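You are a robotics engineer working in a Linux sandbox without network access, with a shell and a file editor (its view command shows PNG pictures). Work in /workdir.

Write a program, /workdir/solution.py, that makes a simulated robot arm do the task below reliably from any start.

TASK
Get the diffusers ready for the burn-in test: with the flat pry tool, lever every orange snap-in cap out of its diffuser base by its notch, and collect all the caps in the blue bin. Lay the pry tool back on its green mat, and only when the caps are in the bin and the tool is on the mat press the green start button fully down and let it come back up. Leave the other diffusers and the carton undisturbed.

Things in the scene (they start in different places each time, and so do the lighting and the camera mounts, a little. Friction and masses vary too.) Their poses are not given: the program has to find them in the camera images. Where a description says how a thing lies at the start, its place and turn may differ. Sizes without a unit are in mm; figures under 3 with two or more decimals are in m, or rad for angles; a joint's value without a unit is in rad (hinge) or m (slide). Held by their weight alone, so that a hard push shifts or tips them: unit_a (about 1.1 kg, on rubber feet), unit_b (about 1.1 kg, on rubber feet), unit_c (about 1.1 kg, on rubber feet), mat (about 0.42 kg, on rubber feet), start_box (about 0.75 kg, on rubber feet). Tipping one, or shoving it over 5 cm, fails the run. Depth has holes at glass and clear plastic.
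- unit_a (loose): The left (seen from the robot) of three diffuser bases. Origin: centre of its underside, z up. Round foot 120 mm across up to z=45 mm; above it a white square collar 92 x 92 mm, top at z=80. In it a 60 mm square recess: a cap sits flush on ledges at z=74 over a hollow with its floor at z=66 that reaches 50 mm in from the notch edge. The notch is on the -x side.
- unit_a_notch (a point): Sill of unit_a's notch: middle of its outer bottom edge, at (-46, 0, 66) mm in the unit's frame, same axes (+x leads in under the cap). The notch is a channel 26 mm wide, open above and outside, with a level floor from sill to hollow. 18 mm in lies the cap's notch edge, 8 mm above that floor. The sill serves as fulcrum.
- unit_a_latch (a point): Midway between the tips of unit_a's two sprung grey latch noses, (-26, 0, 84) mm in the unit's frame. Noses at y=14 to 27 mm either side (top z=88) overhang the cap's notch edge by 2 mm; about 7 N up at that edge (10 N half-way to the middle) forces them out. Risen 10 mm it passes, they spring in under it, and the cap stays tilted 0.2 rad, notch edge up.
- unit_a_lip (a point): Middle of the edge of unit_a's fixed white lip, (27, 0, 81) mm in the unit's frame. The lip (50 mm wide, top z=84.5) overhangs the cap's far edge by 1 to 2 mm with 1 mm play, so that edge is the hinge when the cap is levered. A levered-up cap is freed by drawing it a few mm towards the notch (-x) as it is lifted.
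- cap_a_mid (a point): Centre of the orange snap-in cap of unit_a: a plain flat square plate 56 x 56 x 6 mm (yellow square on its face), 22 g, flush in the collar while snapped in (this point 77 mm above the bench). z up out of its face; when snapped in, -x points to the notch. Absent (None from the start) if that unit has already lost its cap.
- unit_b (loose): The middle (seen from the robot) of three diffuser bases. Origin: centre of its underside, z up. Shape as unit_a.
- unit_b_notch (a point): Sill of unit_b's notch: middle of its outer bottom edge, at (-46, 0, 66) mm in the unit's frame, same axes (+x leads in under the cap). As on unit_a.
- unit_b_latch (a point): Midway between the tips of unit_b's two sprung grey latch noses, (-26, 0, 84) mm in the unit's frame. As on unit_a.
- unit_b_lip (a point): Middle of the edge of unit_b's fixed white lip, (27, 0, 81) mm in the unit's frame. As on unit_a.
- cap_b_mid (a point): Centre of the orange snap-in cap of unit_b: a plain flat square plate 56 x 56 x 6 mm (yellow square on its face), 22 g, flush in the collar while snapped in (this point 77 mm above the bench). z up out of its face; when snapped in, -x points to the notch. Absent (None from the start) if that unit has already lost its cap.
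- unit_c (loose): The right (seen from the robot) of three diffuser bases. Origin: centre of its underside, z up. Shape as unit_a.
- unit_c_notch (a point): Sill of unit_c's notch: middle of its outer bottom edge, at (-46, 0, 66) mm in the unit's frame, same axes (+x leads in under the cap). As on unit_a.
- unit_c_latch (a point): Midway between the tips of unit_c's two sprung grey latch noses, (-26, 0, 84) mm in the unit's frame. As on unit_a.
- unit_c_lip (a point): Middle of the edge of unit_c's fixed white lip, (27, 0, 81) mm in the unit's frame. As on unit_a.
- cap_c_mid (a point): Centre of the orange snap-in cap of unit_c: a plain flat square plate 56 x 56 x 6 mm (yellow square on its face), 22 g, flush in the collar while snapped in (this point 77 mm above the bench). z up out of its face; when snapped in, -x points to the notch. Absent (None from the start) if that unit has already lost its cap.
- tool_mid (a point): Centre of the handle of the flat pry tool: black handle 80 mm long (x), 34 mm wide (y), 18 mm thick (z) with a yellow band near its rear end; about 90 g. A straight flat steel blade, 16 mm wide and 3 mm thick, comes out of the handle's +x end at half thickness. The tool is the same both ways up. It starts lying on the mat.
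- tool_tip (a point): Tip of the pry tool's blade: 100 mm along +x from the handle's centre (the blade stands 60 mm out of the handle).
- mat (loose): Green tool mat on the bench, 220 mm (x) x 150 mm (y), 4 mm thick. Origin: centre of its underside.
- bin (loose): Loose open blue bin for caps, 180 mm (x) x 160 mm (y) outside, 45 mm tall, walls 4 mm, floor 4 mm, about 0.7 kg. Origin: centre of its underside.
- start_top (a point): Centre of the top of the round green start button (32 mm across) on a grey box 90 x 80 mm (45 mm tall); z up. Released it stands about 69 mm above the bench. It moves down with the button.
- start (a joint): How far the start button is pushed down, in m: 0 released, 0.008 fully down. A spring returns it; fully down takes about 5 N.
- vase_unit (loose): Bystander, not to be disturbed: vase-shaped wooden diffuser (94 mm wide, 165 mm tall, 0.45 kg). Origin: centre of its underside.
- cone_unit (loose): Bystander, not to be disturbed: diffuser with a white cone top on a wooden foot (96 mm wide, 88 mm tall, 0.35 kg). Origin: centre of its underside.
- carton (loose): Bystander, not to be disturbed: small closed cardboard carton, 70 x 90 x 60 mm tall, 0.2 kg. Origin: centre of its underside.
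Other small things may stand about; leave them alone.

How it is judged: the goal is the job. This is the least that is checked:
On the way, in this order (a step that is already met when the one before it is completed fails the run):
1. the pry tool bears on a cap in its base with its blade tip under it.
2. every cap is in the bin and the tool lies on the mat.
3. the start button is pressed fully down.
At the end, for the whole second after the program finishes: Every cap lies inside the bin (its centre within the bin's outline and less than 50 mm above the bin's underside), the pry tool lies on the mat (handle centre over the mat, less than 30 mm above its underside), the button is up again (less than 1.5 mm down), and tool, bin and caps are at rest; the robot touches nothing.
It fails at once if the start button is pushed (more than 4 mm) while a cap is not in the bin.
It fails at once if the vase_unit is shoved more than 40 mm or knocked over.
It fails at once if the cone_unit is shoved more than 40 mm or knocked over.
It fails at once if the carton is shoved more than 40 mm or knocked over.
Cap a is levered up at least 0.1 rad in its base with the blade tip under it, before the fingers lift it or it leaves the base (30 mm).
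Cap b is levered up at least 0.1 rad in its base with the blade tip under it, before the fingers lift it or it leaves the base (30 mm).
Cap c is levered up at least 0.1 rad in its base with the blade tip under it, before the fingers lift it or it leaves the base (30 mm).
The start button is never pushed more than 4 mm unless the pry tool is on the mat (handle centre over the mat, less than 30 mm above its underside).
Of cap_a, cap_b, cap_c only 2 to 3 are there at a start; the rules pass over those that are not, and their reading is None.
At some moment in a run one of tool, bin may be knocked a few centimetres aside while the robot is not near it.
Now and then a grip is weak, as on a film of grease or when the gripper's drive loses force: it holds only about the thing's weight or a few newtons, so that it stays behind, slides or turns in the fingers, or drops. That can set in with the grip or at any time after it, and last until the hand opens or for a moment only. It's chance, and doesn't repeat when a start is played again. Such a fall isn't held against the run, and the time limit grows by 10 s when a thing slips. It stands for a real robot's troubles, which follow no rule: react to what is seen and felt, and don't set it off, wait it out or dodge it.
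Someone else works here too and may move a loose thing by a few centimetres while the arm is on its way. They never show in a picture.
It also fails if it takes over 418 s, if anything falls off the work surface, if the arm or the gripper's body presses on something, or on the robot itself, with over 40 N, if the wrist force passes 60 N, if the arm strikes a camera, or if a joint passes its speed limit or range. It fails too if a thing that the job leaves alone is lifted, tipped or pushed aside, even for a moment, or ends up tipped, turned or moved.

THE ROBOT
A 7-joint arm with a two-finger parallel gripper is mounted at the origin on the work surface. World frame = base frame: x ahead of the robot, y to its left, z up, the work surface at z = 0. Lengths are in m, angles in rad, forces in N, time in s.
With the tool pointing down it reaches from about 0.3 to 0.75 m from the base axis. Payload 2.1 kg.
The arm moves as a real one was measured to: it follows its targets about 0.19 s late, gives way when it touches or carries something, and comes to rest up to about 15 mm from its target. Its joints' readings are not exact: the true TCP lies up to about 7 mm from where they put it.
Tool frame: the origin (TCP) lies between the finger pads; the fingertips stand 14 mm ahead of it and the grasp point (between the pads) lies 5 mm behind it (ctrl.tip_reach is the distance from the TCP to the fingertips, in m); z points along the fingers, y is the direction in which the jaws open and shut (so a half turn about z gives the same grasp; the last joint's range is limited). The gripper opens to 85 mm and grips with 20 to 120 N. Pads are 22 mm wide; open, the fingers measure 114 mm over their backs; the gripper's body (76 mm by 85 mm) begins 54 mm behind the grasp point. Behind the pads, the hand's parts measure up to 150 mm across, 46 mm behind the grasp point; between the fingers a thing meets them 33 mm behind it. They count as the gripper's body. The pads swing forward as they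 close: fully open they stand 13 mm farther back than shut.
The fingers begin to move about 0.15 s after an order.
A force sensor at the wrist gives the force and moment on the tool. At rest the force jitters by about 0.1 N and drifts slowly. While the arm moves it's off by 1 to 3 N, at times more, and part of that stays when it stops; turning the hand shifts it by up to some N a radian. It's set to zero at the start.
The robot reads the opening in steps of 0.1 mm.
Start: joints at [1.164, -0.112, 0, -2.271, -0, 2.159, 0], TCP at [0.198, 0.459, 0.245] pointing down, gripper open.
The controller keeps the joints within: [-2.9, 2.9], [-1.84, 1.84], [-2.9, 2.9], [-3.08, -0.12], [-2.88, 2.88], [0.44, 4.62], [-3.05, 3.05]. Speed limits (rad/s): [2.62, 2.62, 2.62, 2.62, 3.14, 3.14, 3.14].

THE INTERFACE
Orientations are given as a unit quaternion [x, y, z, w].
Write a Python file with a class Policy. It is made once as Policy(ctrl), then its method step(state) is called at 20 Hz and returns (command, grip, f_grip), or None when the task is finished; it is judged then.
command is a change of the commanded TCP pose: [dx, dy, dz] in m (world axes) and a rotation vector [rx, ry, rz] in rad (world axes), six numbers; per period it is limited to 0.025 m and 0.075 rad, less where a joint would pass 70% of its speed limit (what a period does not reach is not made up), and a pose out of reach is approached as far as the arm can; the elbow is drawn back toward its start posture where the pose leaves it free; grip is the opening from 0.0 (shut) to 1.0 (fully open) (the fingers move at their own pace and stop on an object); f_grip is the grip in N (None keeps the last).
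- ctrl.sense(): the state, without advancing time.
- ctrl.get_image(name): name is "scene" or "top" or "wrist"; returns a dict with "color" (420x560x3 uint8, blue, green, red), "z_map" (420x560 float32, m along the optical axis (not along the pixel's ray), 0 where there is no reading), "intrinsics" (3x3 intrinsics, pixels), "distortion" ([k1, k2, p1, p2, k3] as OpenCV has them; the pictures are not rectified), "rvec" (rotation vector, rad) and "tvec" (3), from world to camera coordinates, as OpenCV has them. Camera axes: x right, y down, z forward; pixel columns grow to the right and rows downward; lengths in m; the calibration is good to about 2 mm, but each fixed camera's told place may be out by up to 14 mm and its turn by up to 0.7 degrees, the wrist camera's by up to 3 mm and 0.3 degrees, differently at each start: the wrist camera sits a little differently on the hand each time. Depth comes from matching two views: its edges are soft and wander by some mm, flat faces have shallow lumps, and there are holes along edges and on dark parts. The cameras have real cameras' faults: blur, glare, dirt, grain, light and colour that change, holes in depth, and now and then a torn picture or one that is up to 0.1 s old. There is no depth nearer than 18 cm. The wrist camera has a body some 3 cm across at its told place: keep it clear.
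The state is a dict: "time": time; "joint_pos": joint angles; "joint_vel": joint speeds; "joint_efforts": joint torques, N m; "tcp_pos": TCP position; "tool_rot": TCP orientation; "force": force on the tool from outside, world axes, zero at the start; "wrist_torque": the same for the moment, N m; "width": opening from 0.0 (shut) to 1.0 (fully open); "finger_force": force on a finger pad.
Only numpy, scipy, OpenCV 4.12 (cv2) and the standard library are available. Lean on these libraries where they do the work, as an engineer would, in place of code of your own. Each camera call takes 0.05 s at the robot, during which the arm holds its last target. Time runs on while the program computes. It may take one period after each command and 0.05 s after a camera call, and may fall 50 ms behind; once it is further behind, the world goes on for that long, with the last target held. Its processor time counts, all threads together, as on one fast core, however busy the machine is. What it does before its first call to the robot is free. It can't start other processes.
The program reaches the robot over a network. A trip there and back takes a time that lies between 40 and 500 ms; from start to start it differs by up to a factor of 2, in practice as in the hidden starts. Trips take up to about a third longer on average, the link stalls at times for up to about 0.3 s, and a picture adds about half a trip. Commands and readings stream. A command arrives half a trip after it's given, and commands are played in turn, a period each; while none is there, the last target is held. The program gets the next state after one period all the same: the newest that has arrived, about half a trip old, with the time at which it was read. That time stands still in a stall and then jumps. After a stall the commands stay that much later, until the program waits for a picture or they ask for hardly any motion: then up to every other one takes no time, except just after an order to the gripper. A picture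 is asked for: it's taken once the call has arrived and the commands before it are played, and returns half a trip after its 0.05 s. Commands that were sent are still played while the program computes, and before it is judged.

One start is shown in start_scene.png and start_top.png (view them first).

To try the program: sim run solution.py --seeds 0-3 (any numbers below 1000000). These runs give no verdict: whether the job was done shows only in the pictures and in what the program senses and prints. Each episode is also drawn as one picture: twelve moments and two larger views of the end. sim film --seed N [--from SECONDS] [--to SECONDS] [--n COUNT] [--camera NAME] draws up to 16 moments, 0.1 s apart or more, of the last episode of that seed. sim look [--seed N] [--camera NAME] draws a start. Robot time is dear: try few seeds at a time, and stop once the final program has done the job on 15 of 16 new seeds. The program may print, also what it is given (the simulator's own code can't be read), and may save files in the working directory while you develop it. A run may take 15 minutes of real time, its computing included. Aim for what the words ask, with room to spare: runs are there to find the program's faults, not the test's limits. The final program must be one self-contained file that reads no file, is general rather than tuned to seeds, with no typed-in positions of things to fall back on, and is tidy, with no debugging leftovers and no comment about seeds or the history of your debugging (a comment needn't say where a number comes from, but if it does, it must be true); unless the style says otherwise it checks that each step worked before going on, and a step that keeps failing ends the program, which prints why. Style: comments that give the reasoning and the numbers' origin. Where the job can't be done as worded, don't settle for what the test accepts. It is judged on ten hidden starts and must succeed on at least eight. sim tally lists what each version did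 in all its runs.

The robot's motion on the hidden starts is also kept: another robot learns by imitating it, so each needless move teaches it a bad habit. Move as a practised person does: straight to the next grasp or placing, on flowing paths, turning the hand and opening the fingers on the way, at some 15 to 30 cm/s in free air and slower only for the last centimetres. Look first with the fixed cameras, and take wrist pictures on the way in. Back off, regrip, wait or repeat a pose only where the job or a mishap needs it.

View /workdir/start_scene.png

View /workdir/start_top.png

```bash
cd /workdir; ls -la; sim --help; nproc; free -g; python3 -c "import sys,numpy,scipy,cv2;print(sys.version,numpy.__version__,scipy.__version__,cv2.__version__)"; python3 -c "import matplotlib"
```

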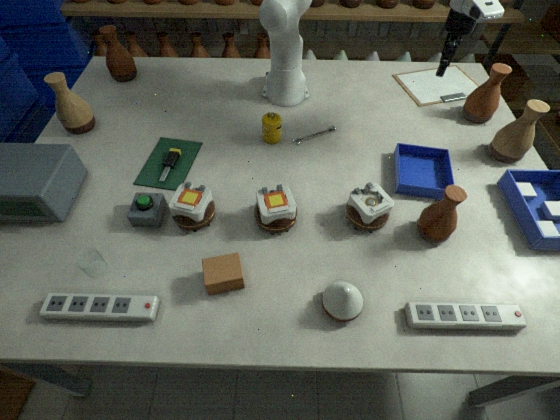

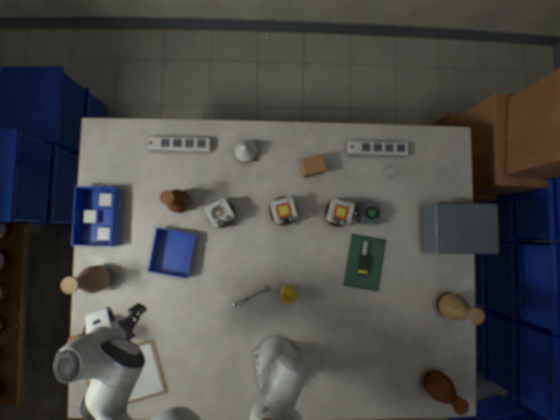

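```text
total 648
drwxr-xr-x  3 agent agent   4096 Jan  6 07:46 .
drwxr-xr-x 23 root  root    4096 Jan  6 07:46 ..
drwxr-xr-x  2 agent agent   4096 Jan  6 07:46 pics
-rw-r--r--  1 agent agent 397135 Jan  1  1970 start_scene.png
-rw-r--r--  1 agent agent 250849 Jan  1  1970 start_top.png
usage: sim [-h] {run,look,film,tally} ...

positional arguments:
  {run,look,film,tally}

options:
  -h, --help            show this help message and exit
4
               total        used        free      shared  buff/cache   available
Mem:               7           0           6           0           0           7
Swap:              0           0           0
3.13.15 (main, Aug  5 2026, 12:25:43) [GCC 15.3.0] 2.3.5 1.16.1 4.12.0
Traceback (most recent call last):
  File "<string>", line 1, in <module>
    import matplotlib
ModuleNotFoundError: No module named 'matplotlib'
```

```bash
cd /workdir; for c in run look film tally; do sim $c --help; done; ls pics; for s in 1 2 3; do sim look --seed $s; done; ls pics
```

```text
usage: sim run [-h] [--seeds SEEDS] [--film] program

positional arguments:
  program

options:
  -h, --help     show this help message and exit
  --seeds SEEDS
  --film
usage: sim look [-h] [--seed SEED] [--camera CAMERA]

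options:
  -h, --help       show this help message and exit
  --seed SEED
  --camera CAMERA
usage: sim film [-h] [--seed SEED] [--from START] [--to STOP] [--n N]
                [--camera CAMERA]

options:
  -h, --help       show this help message and exit
  --seed SEED
  --from START
  --to STOP
  --n N
  --camera CAMERA
usage: sim tally [-h] [program]

positional arguments:
  program

options:
  -h, --help  show this help message and exit
picture: /workdir/pics/look_1.png
picture: /workdir/pics/look_2.png
picture: /workdir/pics/look_3.png
look_1.png
look_2.png
look_3.png
```

View /workdir/pics/look_1.png

View /workdir/pics/look_2.png

View /workdir/pics/look_3.png

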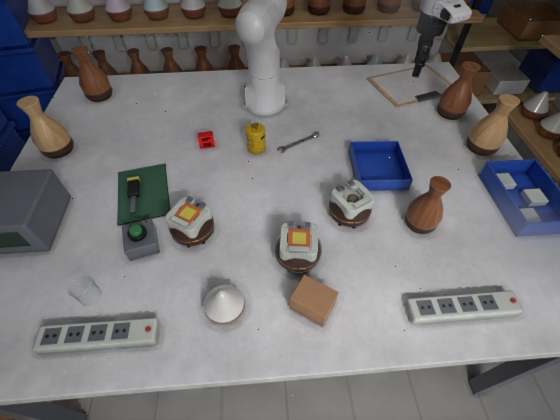

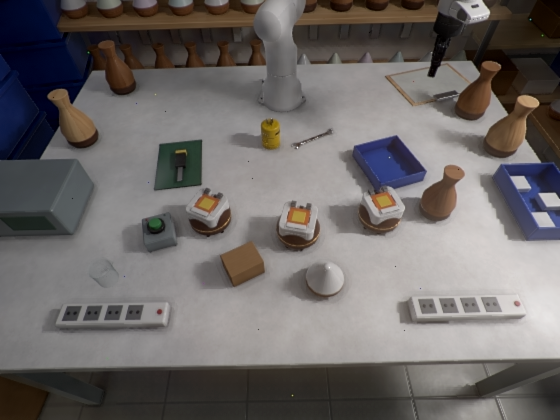

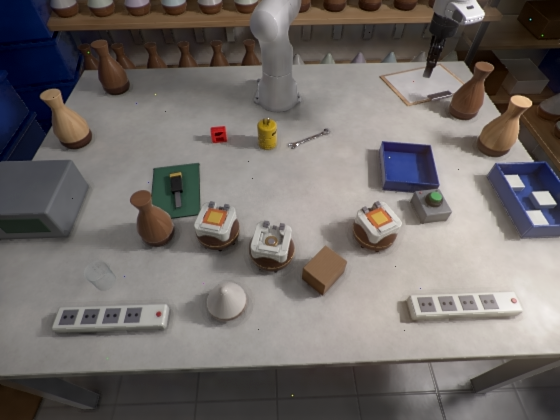

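```bash
cd /workdir; mkdir -p dev data; cat > dev/cap0.py <<'E'
import pickle, numpy as np, time, os
class Policy:
    def __init__(s, ctrl):
        s.c=ctrl
    def step(s, st):
        d={'st':st,'tip':s.c.tip_reach}
        for n in ('scene','top','wrist','scene','top'):
            d.setdefault(n,[]).append(s.c.get_image(n))
            print(n, s.c.sense()['time'])
        print(st, s.c.tip_reach, [a for a in dir(s.c) if a[0]!='_'])
        k=len([f for f in os.listdir('/workdir/data') if f.startswith('start')])
        pickle.dump(d,open('/workdir/data/start_%d_%d.pkl'%(k,os.getpid()),'wb'))
        return None
E
time sim run dev/cap0.py --seeds 0-5; ls data pics
```

```text
seed 0: ran (3.48 s)
  peaks (forces smoothed over 0.04 s; joint_speed as a share of its limit): {'wrist_N': 0.05, 'joint_speed': 0.0}
  printed:
    scene 0.2667
    top 0.7667
    wrist 1.1833
    scene 1.625
    top 2.025
    {'time': 0.0, 'joint_pos': array([ 1.16399494e+00, -1.07715897e-01,  9.49535059e-06, -2.27061027e+00,
           -1.08423311e-07,  2.15897027e+00,  9.24214849e-06]), 'joint_vel': array([-9.05040258e-04, -1.00728581e-04, -2.02929915e-04,  2.93544466e-04,
            4.59795796e-04,  1.16060459e-03,  1.26787912e-05]), 'joint_efforts': array([ -0.05231878, -27.50901085,  -0.08117589,  23.16969408,
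             0.6552751 ,   2.49991537,   0.09560816]), 'tcp_pos': array([0.19770571, 0.45890272, 0.24343921]), 'tool_rot': array([ 0.83536464,  0.5496927 , -0.00163872,  0.00107901]), 'force': array([0., 0., 0.]), 'wrist_torque': array([-0.00217493, -0.00140682, -0.00327143]), 'finger_force': 0.0, 'width': 0.9994262295081966} 0.014 ['IKError', 'get_image', 'sense', 'tip_reach']
seed 1: ran (3.85 s)
  peaks (forces smoothed over 0.04 s; joint_speed as a share of its limit): {'wrist_N': 0.05, 'joint_speed': 0.0}
  printed:
    scene 0.3333
    top 0.7917
    wrist 1.325
    scene 1.8417
    top 2.4083
    {'time': 0.0, 'joint_pos': array([ 1.16400101e+00, -1.07710333e-01,  1.02931581e-06, -2.27061631e+00,
            1.60645543e-06,  2.15898633e+00, -2.75689765e-06]), 'joint_vel': array([-0.00079095,  0.00018901,  0.00128557,  0.00096849,  0.00055773,
            0.0005684 ,  0.0002362 ]), 'joint_efforts': array([ -0.0449345 , -27.45406484,  -0.05476134,  23.23510118,
             0.70422032,   2.5210185 ,   0.09474786]), 'tcp_pos': array([0.19770695, 0.45890359, 0.24343509]), 'tool_rot': array([ 0.83536225,  0.54969634, -0.00163751,  0.0010768 ]), 'force': array([0., 0., 0.]), 'wrist_torque': array([ 0.00322828, -0.00738617,  0.00218527]), 'finger_force': 0.0, 'width': 0.9994262295081966} 0.014 ['IKError', 'get_image', 'sense', 'tip_reach']
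seed 2: ran (3.88 s)
  peaks (forces smoothed over 0.04 s; joint_speed as a share of its limit): {'wrist_N': 0.05, 'joint_speed': 0.0}
  printed:
    scene 0.35
    top 0.8583
    wrist 1.3917
    scene 1.9083
    top 2.4
    {'time': 0.0, 'joint_pos': array([ 1.16400918e+00, -1.07710126e-01,  4.93370024e-06, -2.27061084e+00,
           -4.99824578e-06,  2.15899120e+00,  1.28881485e-06]), 'joint_vel': array([ 3.61496543e-04,  5.00301004e-04,  9.10762219e-04, -2.75237907e-04,
            4.61418178e-04,  1.70308451e-04, -4.97009557e-06]), 'joint_efforts': array([ -0.05331003, -27.50449904,  -0.13688251,  23.16909475,
             0.67032815,   2.50364448,   0.03617535]), 'tcp_pos': array([0.1977039 , 0.45890876, 0.24343789]), 'tool_rot': array([ 0.83535905,  0.54970122, -0.00163164,  0.00107649]), 'force': array([0., 0., 0.]), 'wrist_torque': array([ 0.00081303,  0.00424164, -0.00231016]), 'finger_force': 0.0, 'width': 0.9994262295081966} 0.014 ['IKError', 'get_image', 'sense', 'tip_reach']
seed 3: ran (3.38 s)
  peaks (forces smoothed over 0.04 s; joint_speed as a share of its limit): {'wrist_N': 0.05, 'joint_speed': 0.0}
  printed:
    scene 0.2917
    top 0.725
    wrist 1.1417
    scene 1.5417
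    top 1.9667
    {'time': 0.0, 'joint_pos': array([ 1.16400330e+00, -1.07711218e-01, -1.12961017e-06, -2.27061153e+00,
            9.77688109e-06,  2.15898313e+00,  3.20305762e-06]), 'joint_vel': array([-4.57514026e-05,  6.54280607e-04,  2.89243807e-04, -9.35853226e-05,
            8.34319752e-05, -4.98519853e-04, -1.06712755e-04]), 'joint_efforts': array([ 2.47451040e-03, -2.74810352e+01, -1.08195801e-01,  2.31189151e+01,
            6.68899654e-01,  2.53553653e+00,  1.06215328e-01]), 'tcp_pos': array([0.19770604, 0.45890529, 0.24343742]), 'tool_rot': array([ 0.83536511,  0.54969201, -0.0016384 ,  0.00107319]), 'force': array([0., 0., 0.]), 'wrist_torque': array([-0.00214856, -0.00298689, -0.00456748]), 'finger_force': 0.0, 'width': 0.9994262295081966} 0.014 ['IKError', 'get_image', 'sense', 'tip_reach']
seed 4: ran (4.26 s)
  peaks (forces smoothed over 0.04 s; joint_speed as a share of its limit): {'wrist_N': 0.05, 'joint_speed': 0.0}
  printed:
    scene 0.4083
    top 0.9917
    wrist 1.6333
    scene 2.1917
    top 2.7917
    {'time': 0.0, 'joint_pos': array([ 1.16400244e+00, -1.07710078e-01,  3.21945750e-06, -2.27060666e+00,
            2.87278645e-06,  2.15898271e+00, -9.97055566e-06]), 'joint_vel': array([-3.50425534e-04, -1.24071638e-04,  8.50318050e-05,  4.77546606e-04,
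            3.82658275e-04, -1.80095600e-04, -1.08735618e-04]), 'joint_efforts': array([-3.35916915e-02, -2.75489671e+01, -1.28274861e-01,  2.31791712e+01,
            6.43904026e-01,  2.57597981e+00,  2.28646847e-02]), 'tcp_pos': array([0.19770629, 0.45890714, 0.24343901]), 'tool_rot': array([ 0.83535948,  0.54970057, -0.00163532,  0.00107486]), 'force': array([0., 0., 0.]), 'wrist_torque': array([ 0.00848371, -0.00609335,  0.00911053]), 'finger_force': 0.0, 'width': 0.9994262295081966} 0.014 ['IKError', 'get_image', 'sense', 'tip_reach']
seed 5: ran (4.2 s)
  peaks (forces smoothed over 0.04 s; joint_speed as a share of its limit): {'wrist_N': 0.05, 'joint_speed': 0.0}
  printed:
    scene 0.375
    top 0.9417
    wrist 1.5
    scene 2.1167
    top 2.7333
    {'time': 0.0, 'joint_pos': array([ 1.16400375e+00, -1.07716515e-01,  1.64096221e-06, -2.27062079e+00,
            4.02599949e-06,  2.15897509e+00, -1.18092145e-05]), 'joint_vel': array([-0.00050752, -0.0004692 ,  0.00068046,  0.00028138,  0.00042733,
           -0.00100781, -0.00056108]), 'joint_efforts': array([-1.06738423e-02, -2.75623126e+01, -7.79159593e-02,  2.30936238e+01,
            6.33988886e-01,  2.48999873e+00,  1.18030807e-01]), 'tcp_pos': array([0.19770333, 0.45890048, 0.24343518]), 'tool_rot': array([ 0.83535921,  0.54970095, -0.00164203,  0.0010786 ]), 'force': array([0., 0., 0.]), 'wrist_torque': array([-0.00071697,  0.0019191 ,  0.00307634]), 'finger_force': 0.0, 'width': 0.9994262295081966} 0.014 ['IKError', 'get_image', 'sense', 'tip_reach']
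6 run
data:
start_0_1086.pkl
start_1_1085.pkl
start_2_1087.pkl
start_3_1084.pkl
start_4_2169.pkl
start_5_2190.pkl

pics:
look_1.png
look_2.png
look_3.png

real	0m15.423s
user	0m0.026s
sys	0m0.000s
```

```bash
cd /workdir; cat > dev/v0.py <<'E'
import pickle,glob,numpy as np,cv2
from scipy.spatial.transform import Rotation as R
np.set_printoptions(precision=4,suppress=True,linewidth=150)
for f in sorted(glob.glob('data/start_*')):
    d=pickle.load(open(f,'rb'))
    for n in ('scene','top','wrist'):
        im=d[n][0]
        Rc=R.from_rotvec(np.ravel(im['rvec'])).as_matrix(); C=-Rc.T@np.ravel(im['tvec'])
        print(n,im.keys() if 0 else '',C,Rc[2],im['intrinsics'].ravel()[[0,2,4,5]],im['distortion'])
        if n=='wrist':
            Rt=R.from_quat(d['st']['tool_rot']).as_matrix()
            print(Rt.T@(C-d['st']['tcp_pos']),'\n',Rt.T@Rc.T)
print(im.keys())
def hm(im):
    Rc=R.from_rotvec(np.ravel(im['rvec'])).as_matrix(); C=-Rc.T@np.ravel(im['tvec'])
    u,v=np.meshgrid(np.arange(560.),np.arange(420.))
    r=cv2.undistortPoints(np.stack([u,v],-1).reshape(-1,1,2),im['intrinsics'],np.array(im['distortion'])).reshape(420,560,2)
    P=np.dstack([r,np.ones((420,560))])*im['z_map'][...,None]@Rc+C
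    h=cv2.applyColorMap(np.clip((P[...,2]+.02)/.14*255,0,255).astype('u1'),cv2.COLORMAP_TURBO); h[im['z_map']==0]=0
    return h
d=pickle.load(open(sorted(glob.glob('data/start_*'))[0],'rb'))
cv2.imwrite('pics/a.png',np.vstack([np.hstack([d[n][0]['color'] for n in ('scene','top','wrist')]),np.hstack([hm(d[n][0]) for n in ('scene','top','wrist')])]))
E
python3 dev/v0.py
```

View /workdir/pics/a.png

```text
scene  [ 1.1581 -0.024   0.8023] [-0.6088  0.0138 -0.7932] [342.8338 279.4825 342.3788 208.345 ] [-0.0513  0.063  -0.0003  0.0013 -0.0217]
top  [0.4993 0.0002 1.2456] [ 0.0589  0.0057 -0.9982] [292. 283. 292. 215.] [-0.0309  0.      0.      0.      0.    ]
wrist  [0.1554 0.4024 0.3719] [ 0.1056  0.2452 -0.9637] [342.4663 279.5962 341.9762 205.8863] [-0.0549  0.062   0.0002 -0.     -0.021 ]
[-0.0692 -0.0164 -0.1282] 
 [[ 0.0006  0.9626  0.2708]
 [-1.      0.0006 -0.    ]
 [-0.0002 -0.2708  0.9626]]
scene  [ 1.1458 -0.0421  0.7766] [-0.6202  0.0573 -0.7824] [342.8338 279.4825 342.3788 208.345 ] [-0.0513  0.063  -0.0003  0.0013 -0.0217]
top  [0.4687 0.0034 1.2322] [ 0.0939  0.006  -0.9956] [292. 283. 292. 215.] [-0.0309  0.      0.      0.      0.    ]
wrist  [0.1554 0.4024 0.3719] [ 0.1056  0.2452 -0.9637] [342.4663 279.5962 341.9762 205.8863] [-0.0549  0.062   0.0002 -0.     -0.021 ]
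[-0.0692 -0.0164 -0.1282] 
 [[ 0.0006  0.9626  0.2708]
 [-1.      0.0006 -0.    ]
 [-0.0002 -0.2708  0.9626]]
scene  [ 1.1563 -0.0104  0.8004] [-0.6114  0.0047 -0.7913] [342.8338 279.4825 342.3788 208.345 ] [-0.0513  0.063  -0.0003  0.0013 -0.0217]
top  [0.4872 0.0165 1.2464] [ 0.0927 -0.0226 -0.9954] [292. 283. 292. 215.] [-0.0309  0.      0.      0.      0.    ]
wrist  [0.1554 0.4024 0.3719] [ 0.1056  0.2452 -0.9637] [342.4663 279.5962 341.9762 205.8863] [-0.0549  0.062   0.0002 -0.     -0.021 ]
[-0.0692 -0.0164 -0.1282] 
 [[ 0.0006  0.9626  0.2708]
 [-1.      0.0006 -0.    ]
 [-0.0002 -0.2708  0.9626]]
scene  [ 1.1395 -0.023   0.8226] [-0.6067  0.0268 -0.7945] [342.8338 279.4825 342.3788 208.345 ] [-0.0513  0.063  -0.0003  0.0013 -0.0217]
top  [ 0.4961 -0.0102  1.2175] [ 0.0835 -0.0025 -0.9965] [292. 283. 292. 215.] [-0.0309  0.      0.      0.      0.    ]
wrist  [0.1554 0.4024 0.3719] [ 0.1056  0.2452 -0.9637] [342.4663 279.5962 341.9762 205.8863] [-0.0549  0.062   0.0002 -0.     -0.021 ]
[-0.0692 -0.0164 -0.1282] 
 [[ 0.0006  0.9626  0.2708]
 [-1.      0.0006 -0.    ]
 [-0.0002 -0.2708  0.9626]]
scene  [ 1.1548 -0.0014  0.8088] [-0.6353  0.0195 -0.772 ] [342.8338 279.4825 342.3788 208.345 ] [-0.0513  0.063  -0.0003  0.0013 -0.0217]
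top  [ 0.4714 -0.0109  1.2321] [ 0.0967  0.0166 -0.9952] [292. 283. 292. 215.] [-0.0309  0.      0.      0.      0.    ]
wrist  [0.1554 0.4024 0.3719] [ 0.1056  0.2452 -0.9637] [342.4663 279.5962 341.9762 205.8863] [-0.0549  0.062   0.0002 -0.     -0.021 ]
[-0.0692 -0.0164 -0.1282] 
 [[ 0.0006  0.9626  0.2708]
 [-1.      0.0006 -0.    ]
 [-0.0002 -0.2708  0.9626]]
scene  [ 1.1497 -0.0301  0.8051] [-0.6094  0.0217 -0.7926] [342.8338 279.4825 342.3788 208.345 ] [-0.0513  0.063  -0.0003  0.0013 -0.0217]
top  [0.4828 0.0126 1.2221] [ 0.0804 -0.0191 -0.9966] [292. 283. 292. 215.] [-0.0309  0.      0.      0.      0.    ]
wrist  [0.1554 0.4024 0.3719] [ 0.1056  0.2452 -0.9637] [342.4663 279.5962 341.9762 205.8863] [-0.0549  0.062   0.0002 -0.     -0.021 ]
[-0.0692 -0.0164 -0.1282] 
 [[ 0.0006  0.9626  0.2708]
 [-1.      0.0006 -0.    ]
 [-0.0002 -0.2708  0.9626]]
dict_keys(['color', 'z_map', 'intrinsics', 'distortion', 'rvec', 'tvec'])
```

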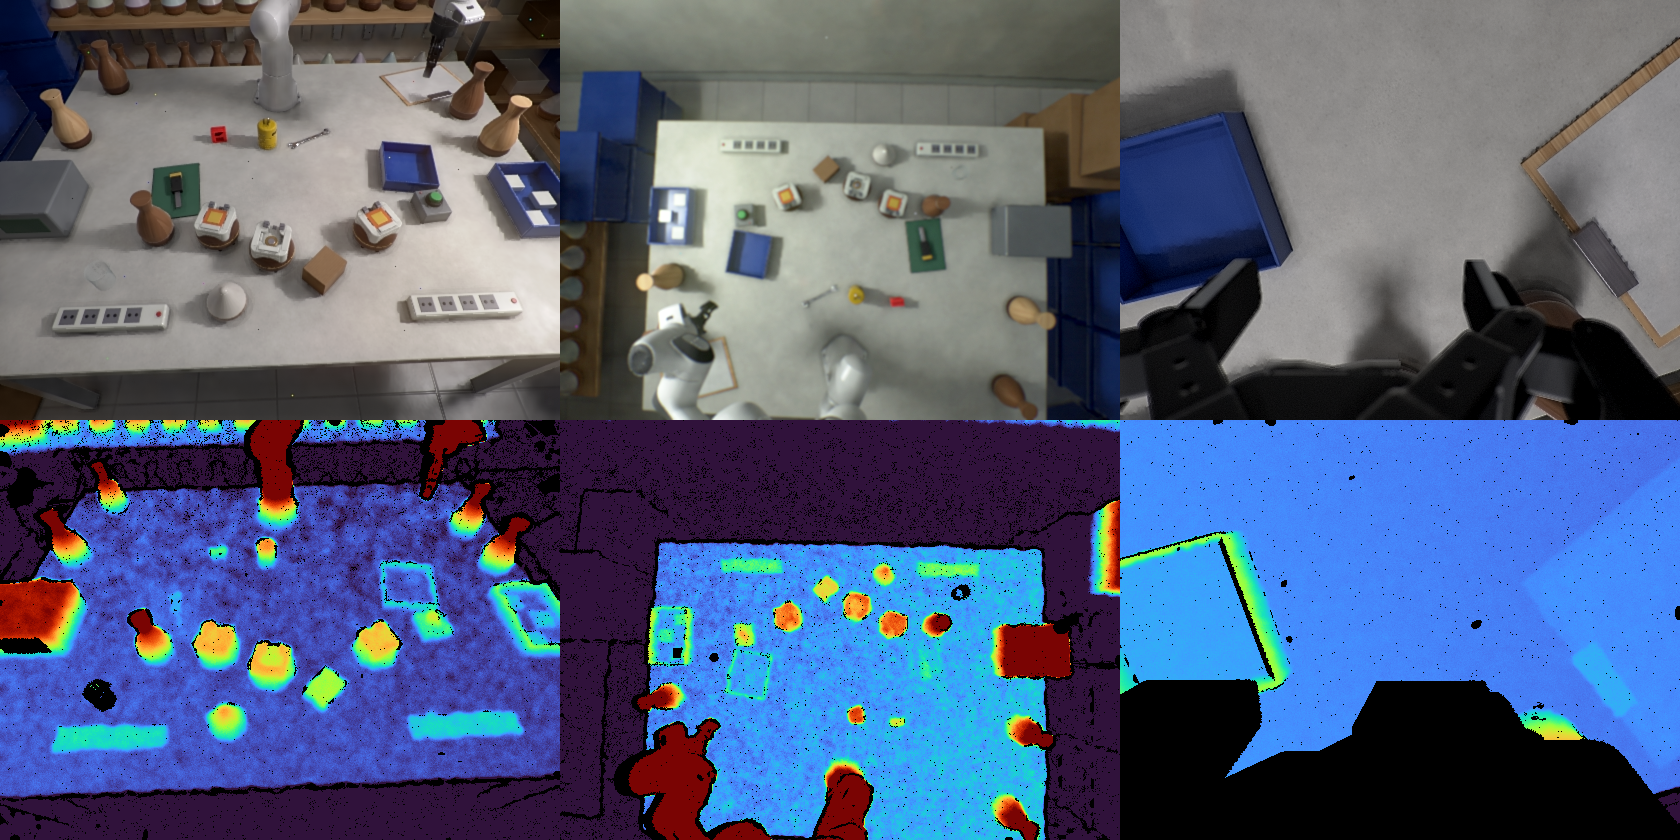

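```bash
cd /workdir; cat > dev/v1.py <<'E'
import pickle,glob,numpy as np,cv2
from scipy.spatial.transform import Rotation as R
np.set_printoptions(precision=4,suppress=True,linewidth=150)
out=[]
for f in sorted(glob.glob('data/start_*')):
    d=pickle.load(open(f,'rb'))
    im=d['scene'][0]
    out.append(cv2.resize(im['color'][100:310,100:490],None,fx=2.4,fy=2.4,interpolation=cv2.INTER_CUBIC))
cv2.imwrite('pics/a.png',np.vstack([np.hstack(out[i:i+2]) for i in (0,2,4)]))
E
python3 dev/v1.py
```

View /workdir/pics/a.png

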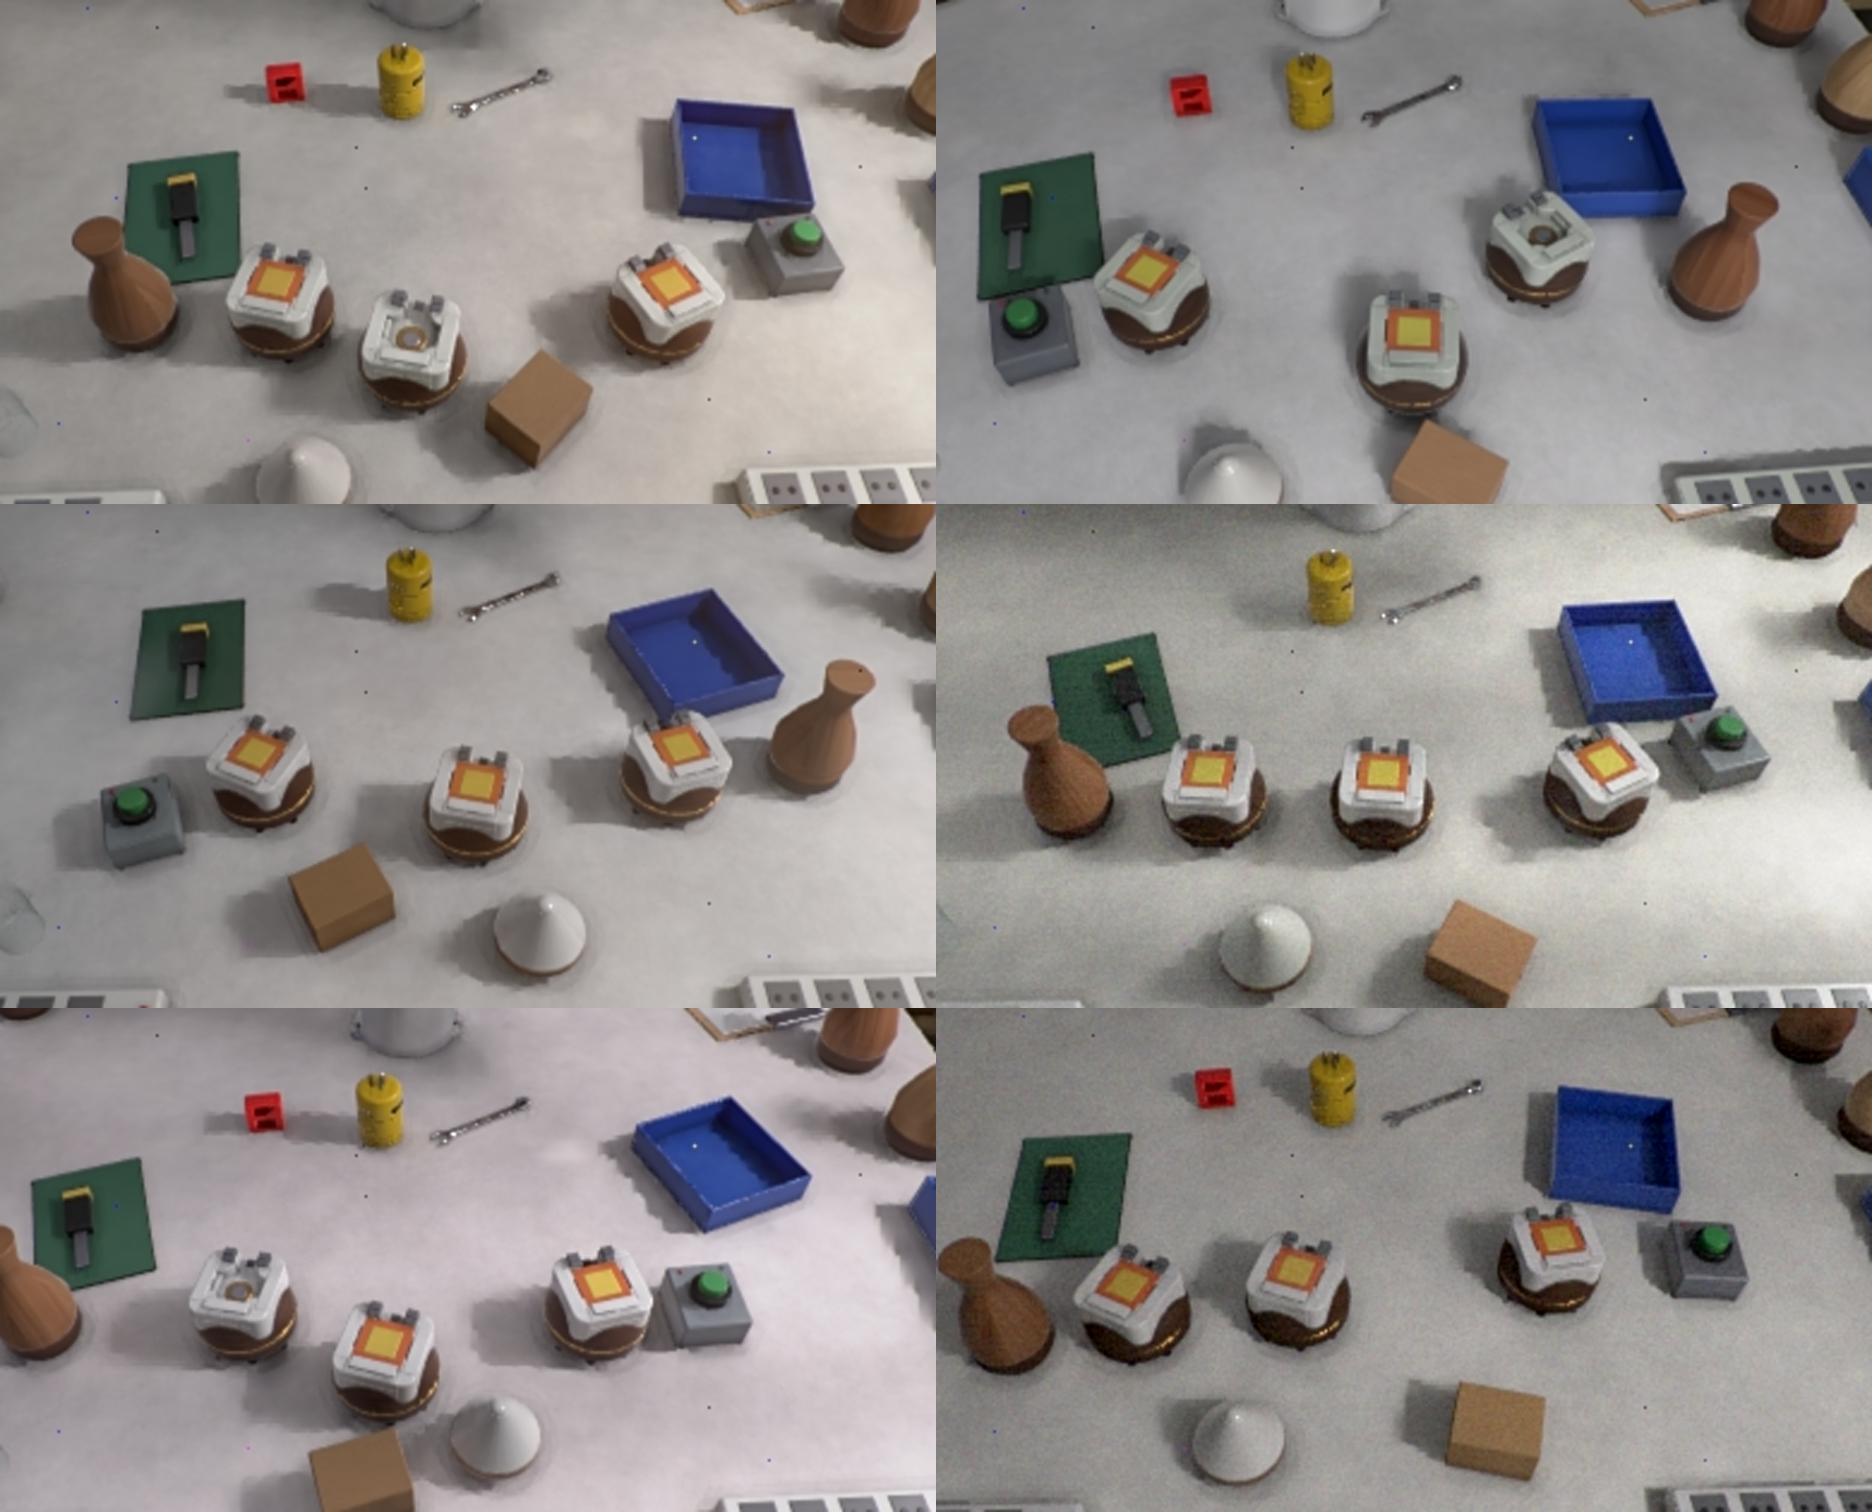

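```bash
cd /workdir; cat > dev/lib0.py <<'E'
import pickle,glob,numpy as np,cv2
from scipy.spatial.transform import Rotation as R
np.set_printoptions(precision=4,suppress=True,linewidth=150)
class View:
    def __init__(s,im,level=False):
        s.K=np.array(im['intrinsics']);s.D=np.array(im['distortion'],float);s.col=im['color'];s.z=im['z_map']
        s.R=R.from_rotvec(np.ravel(im['rvec'])).as_matrix(); s.C=-s.R.T@np.ravel(im['tvec'])
        u,v=np.meshgrid(np.arange(560.),np.arange(420.))
        r=cv2.undistortPoints(np.stack([u,v],-1).reshape(-1,1,2),s.K,s.D).reshape(420,560,2)
        s.rays=np.dstack([r,np.ones((420,560))])
        s.P=s.rays*s.z[...,None]@s.R+s.C
        P=s.P[::3,::3].reshape(-1,3); ok=(s.z[::3,::3].ravel()>0)&(abs(P[:,2])<.04)&(P[:,0]>.1)&(P[:,0]<.85)&(abs(P[:,1])<.6)
        P=P[ok]; k=np.ones(len(P),bool)
        if len(P)<100: return
        for t in (.015,.008,.005,.005):
            A=np.c_[P[:,:2],np.ones(len(P))]; c=np.linalg.lstsq(A[k],P[k,2],rcond=None)[0]; k=abs(A@c-P[:,2])<t
        s.plane=c; s.rms=np.std((A@c-P[:,2])[k]); s.grey=np.median(s.col[::3,::3].reshape(-1,3)[ok][k],0)
        if level:
            Q=R.align_vectors([[0,0,1]],[[-c[0],-c[1],1]])[0].as_matrix()
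            h=(s.C[2]-c@[s.C[0],s.C[1],1])/np.linalg.norm([c[0],c[1],1])
            s.R=s.R@Q.T; s.C=np.array([s.C[0],s.C[1],h]); s.P=s.rays*s.z[...,None]@s.R+s.C
    def proj(s,P):
        P=np.asarray(P,float)
        return cv2.projectPoints((P.reshape(-1,3)-s.C)@s.R.T,np.zeros(3),np.zeros(3),s.K,s.D)[0].reshape(P.shape[:-1]+(2,))
    def ortho(s,x0,x1,y0,y1,z,res):
        X,Y=np.meshgrid(np.arange(x1,x0,-res),np.arange(y1,y0,-res),indexing='ij')
        p=s.proj(np.dstack([X,Y,0*X+z])).astype('f4')
        return cv2.remap(s.col,p,None,cv2.INTER_CUBIC)
    def plane_pt(s,px,z):
        r=np.r_[cv2.undistortPoints(np.array([[px]],float),s.K,s.D).ravel(),1]@s.R
        return s.C+r*(z-s.C[2])/r[2]
E
cat > dev/v2.py <<'E'
from lib0 import *
out=[]
for f in sorted(glob.glob('data/start_*')):
    d=pickle.load(open(f,'rb'))
    for n in ('scene','top'):
        v=View(d[n][0],True); print(f,n,v.plane,v.rms,v.grey)
    v=View(d['top'][0],True)
    o=v.ortho(.15,.85,-.55,.55,.04,.00125)
    for k in range(1,7): cv2.line(o,(0,80*k+40),(880,80*k+40),(0,0,255),1); cv2.putText(o,'%.1f'%(.8-.1*k),(0,80*k+40),0,.5,(0,0,0))
    for k in range(11): cv2.line(o,(80*k+40,0),(80*k+40,560),(0,0,255),1); cv2.putText(o,'%.1f'%(.5-.1*k),(80*k+40,15),0,.5,(0,0,0))
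    out.append(o)
cv2.imwrite('pics/a.png',np.vstack([np.hstack(out[i:i+2]) for i in (0,2,4)]))
E
python3 dev/v2.py
```

View /workdir/pics/a.png

```text
data/start_0_1086.pkl scene [ 0.0022 -0.004  -0.0096] 0.0022605598183409186 [154. 157. 162.]
data/start_0_1086.pkl top [-0.0028 -0.0071  0.0101] 0.0026000182733422533 [153. 163. 158.]
data/start_1_1085.pkl scene [ 0.0013  0.0064 -0.0065] 0.002266010324838749 [149. 147. 148.]
data/start_1_1085.pkl top [-0.0036  0.0093 -0.0041] 0.00259496381240932 [127. 127. 120.]
data/start_2_1087.pkl scene [ 0.0004  0.011  -0.0048] 0.0022458673222546448 [149. 151. 155.]
data/start_2_1087.pkl top [0.0051 0.0028 0.0155] 0.0026084642618649785 [110. 120. 118.]
data/start_3_1084.pkl scene [-0.0083  0.0089  0.015 ] 0.0022737791186466893 [158. 163. 166.]
data/start_3_1084.pkl top [-0.0024  0.0023  0.0029] 0.002588354625884561 [154. 164. 157.]
data/start_4_2169.pkl scene [-0.006   0.0006  0.0152] 0.002307179094787673 [173. 169. 177.]
data/start_4_2169.pkl top [-0.0044  0.0011 -0.0113] 0.0026170241997041798 [131. 141. 144.]
data/start_5_2190.pkl scene [-0.0054 -0.0047  0.0063] 0.0022748334946523147 [141. 144. 146.]
data/start_5_2190.pkl top [ 0.      0.0005 -0.0144] 0.002630142784551916 [174. 168. 154.]
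```

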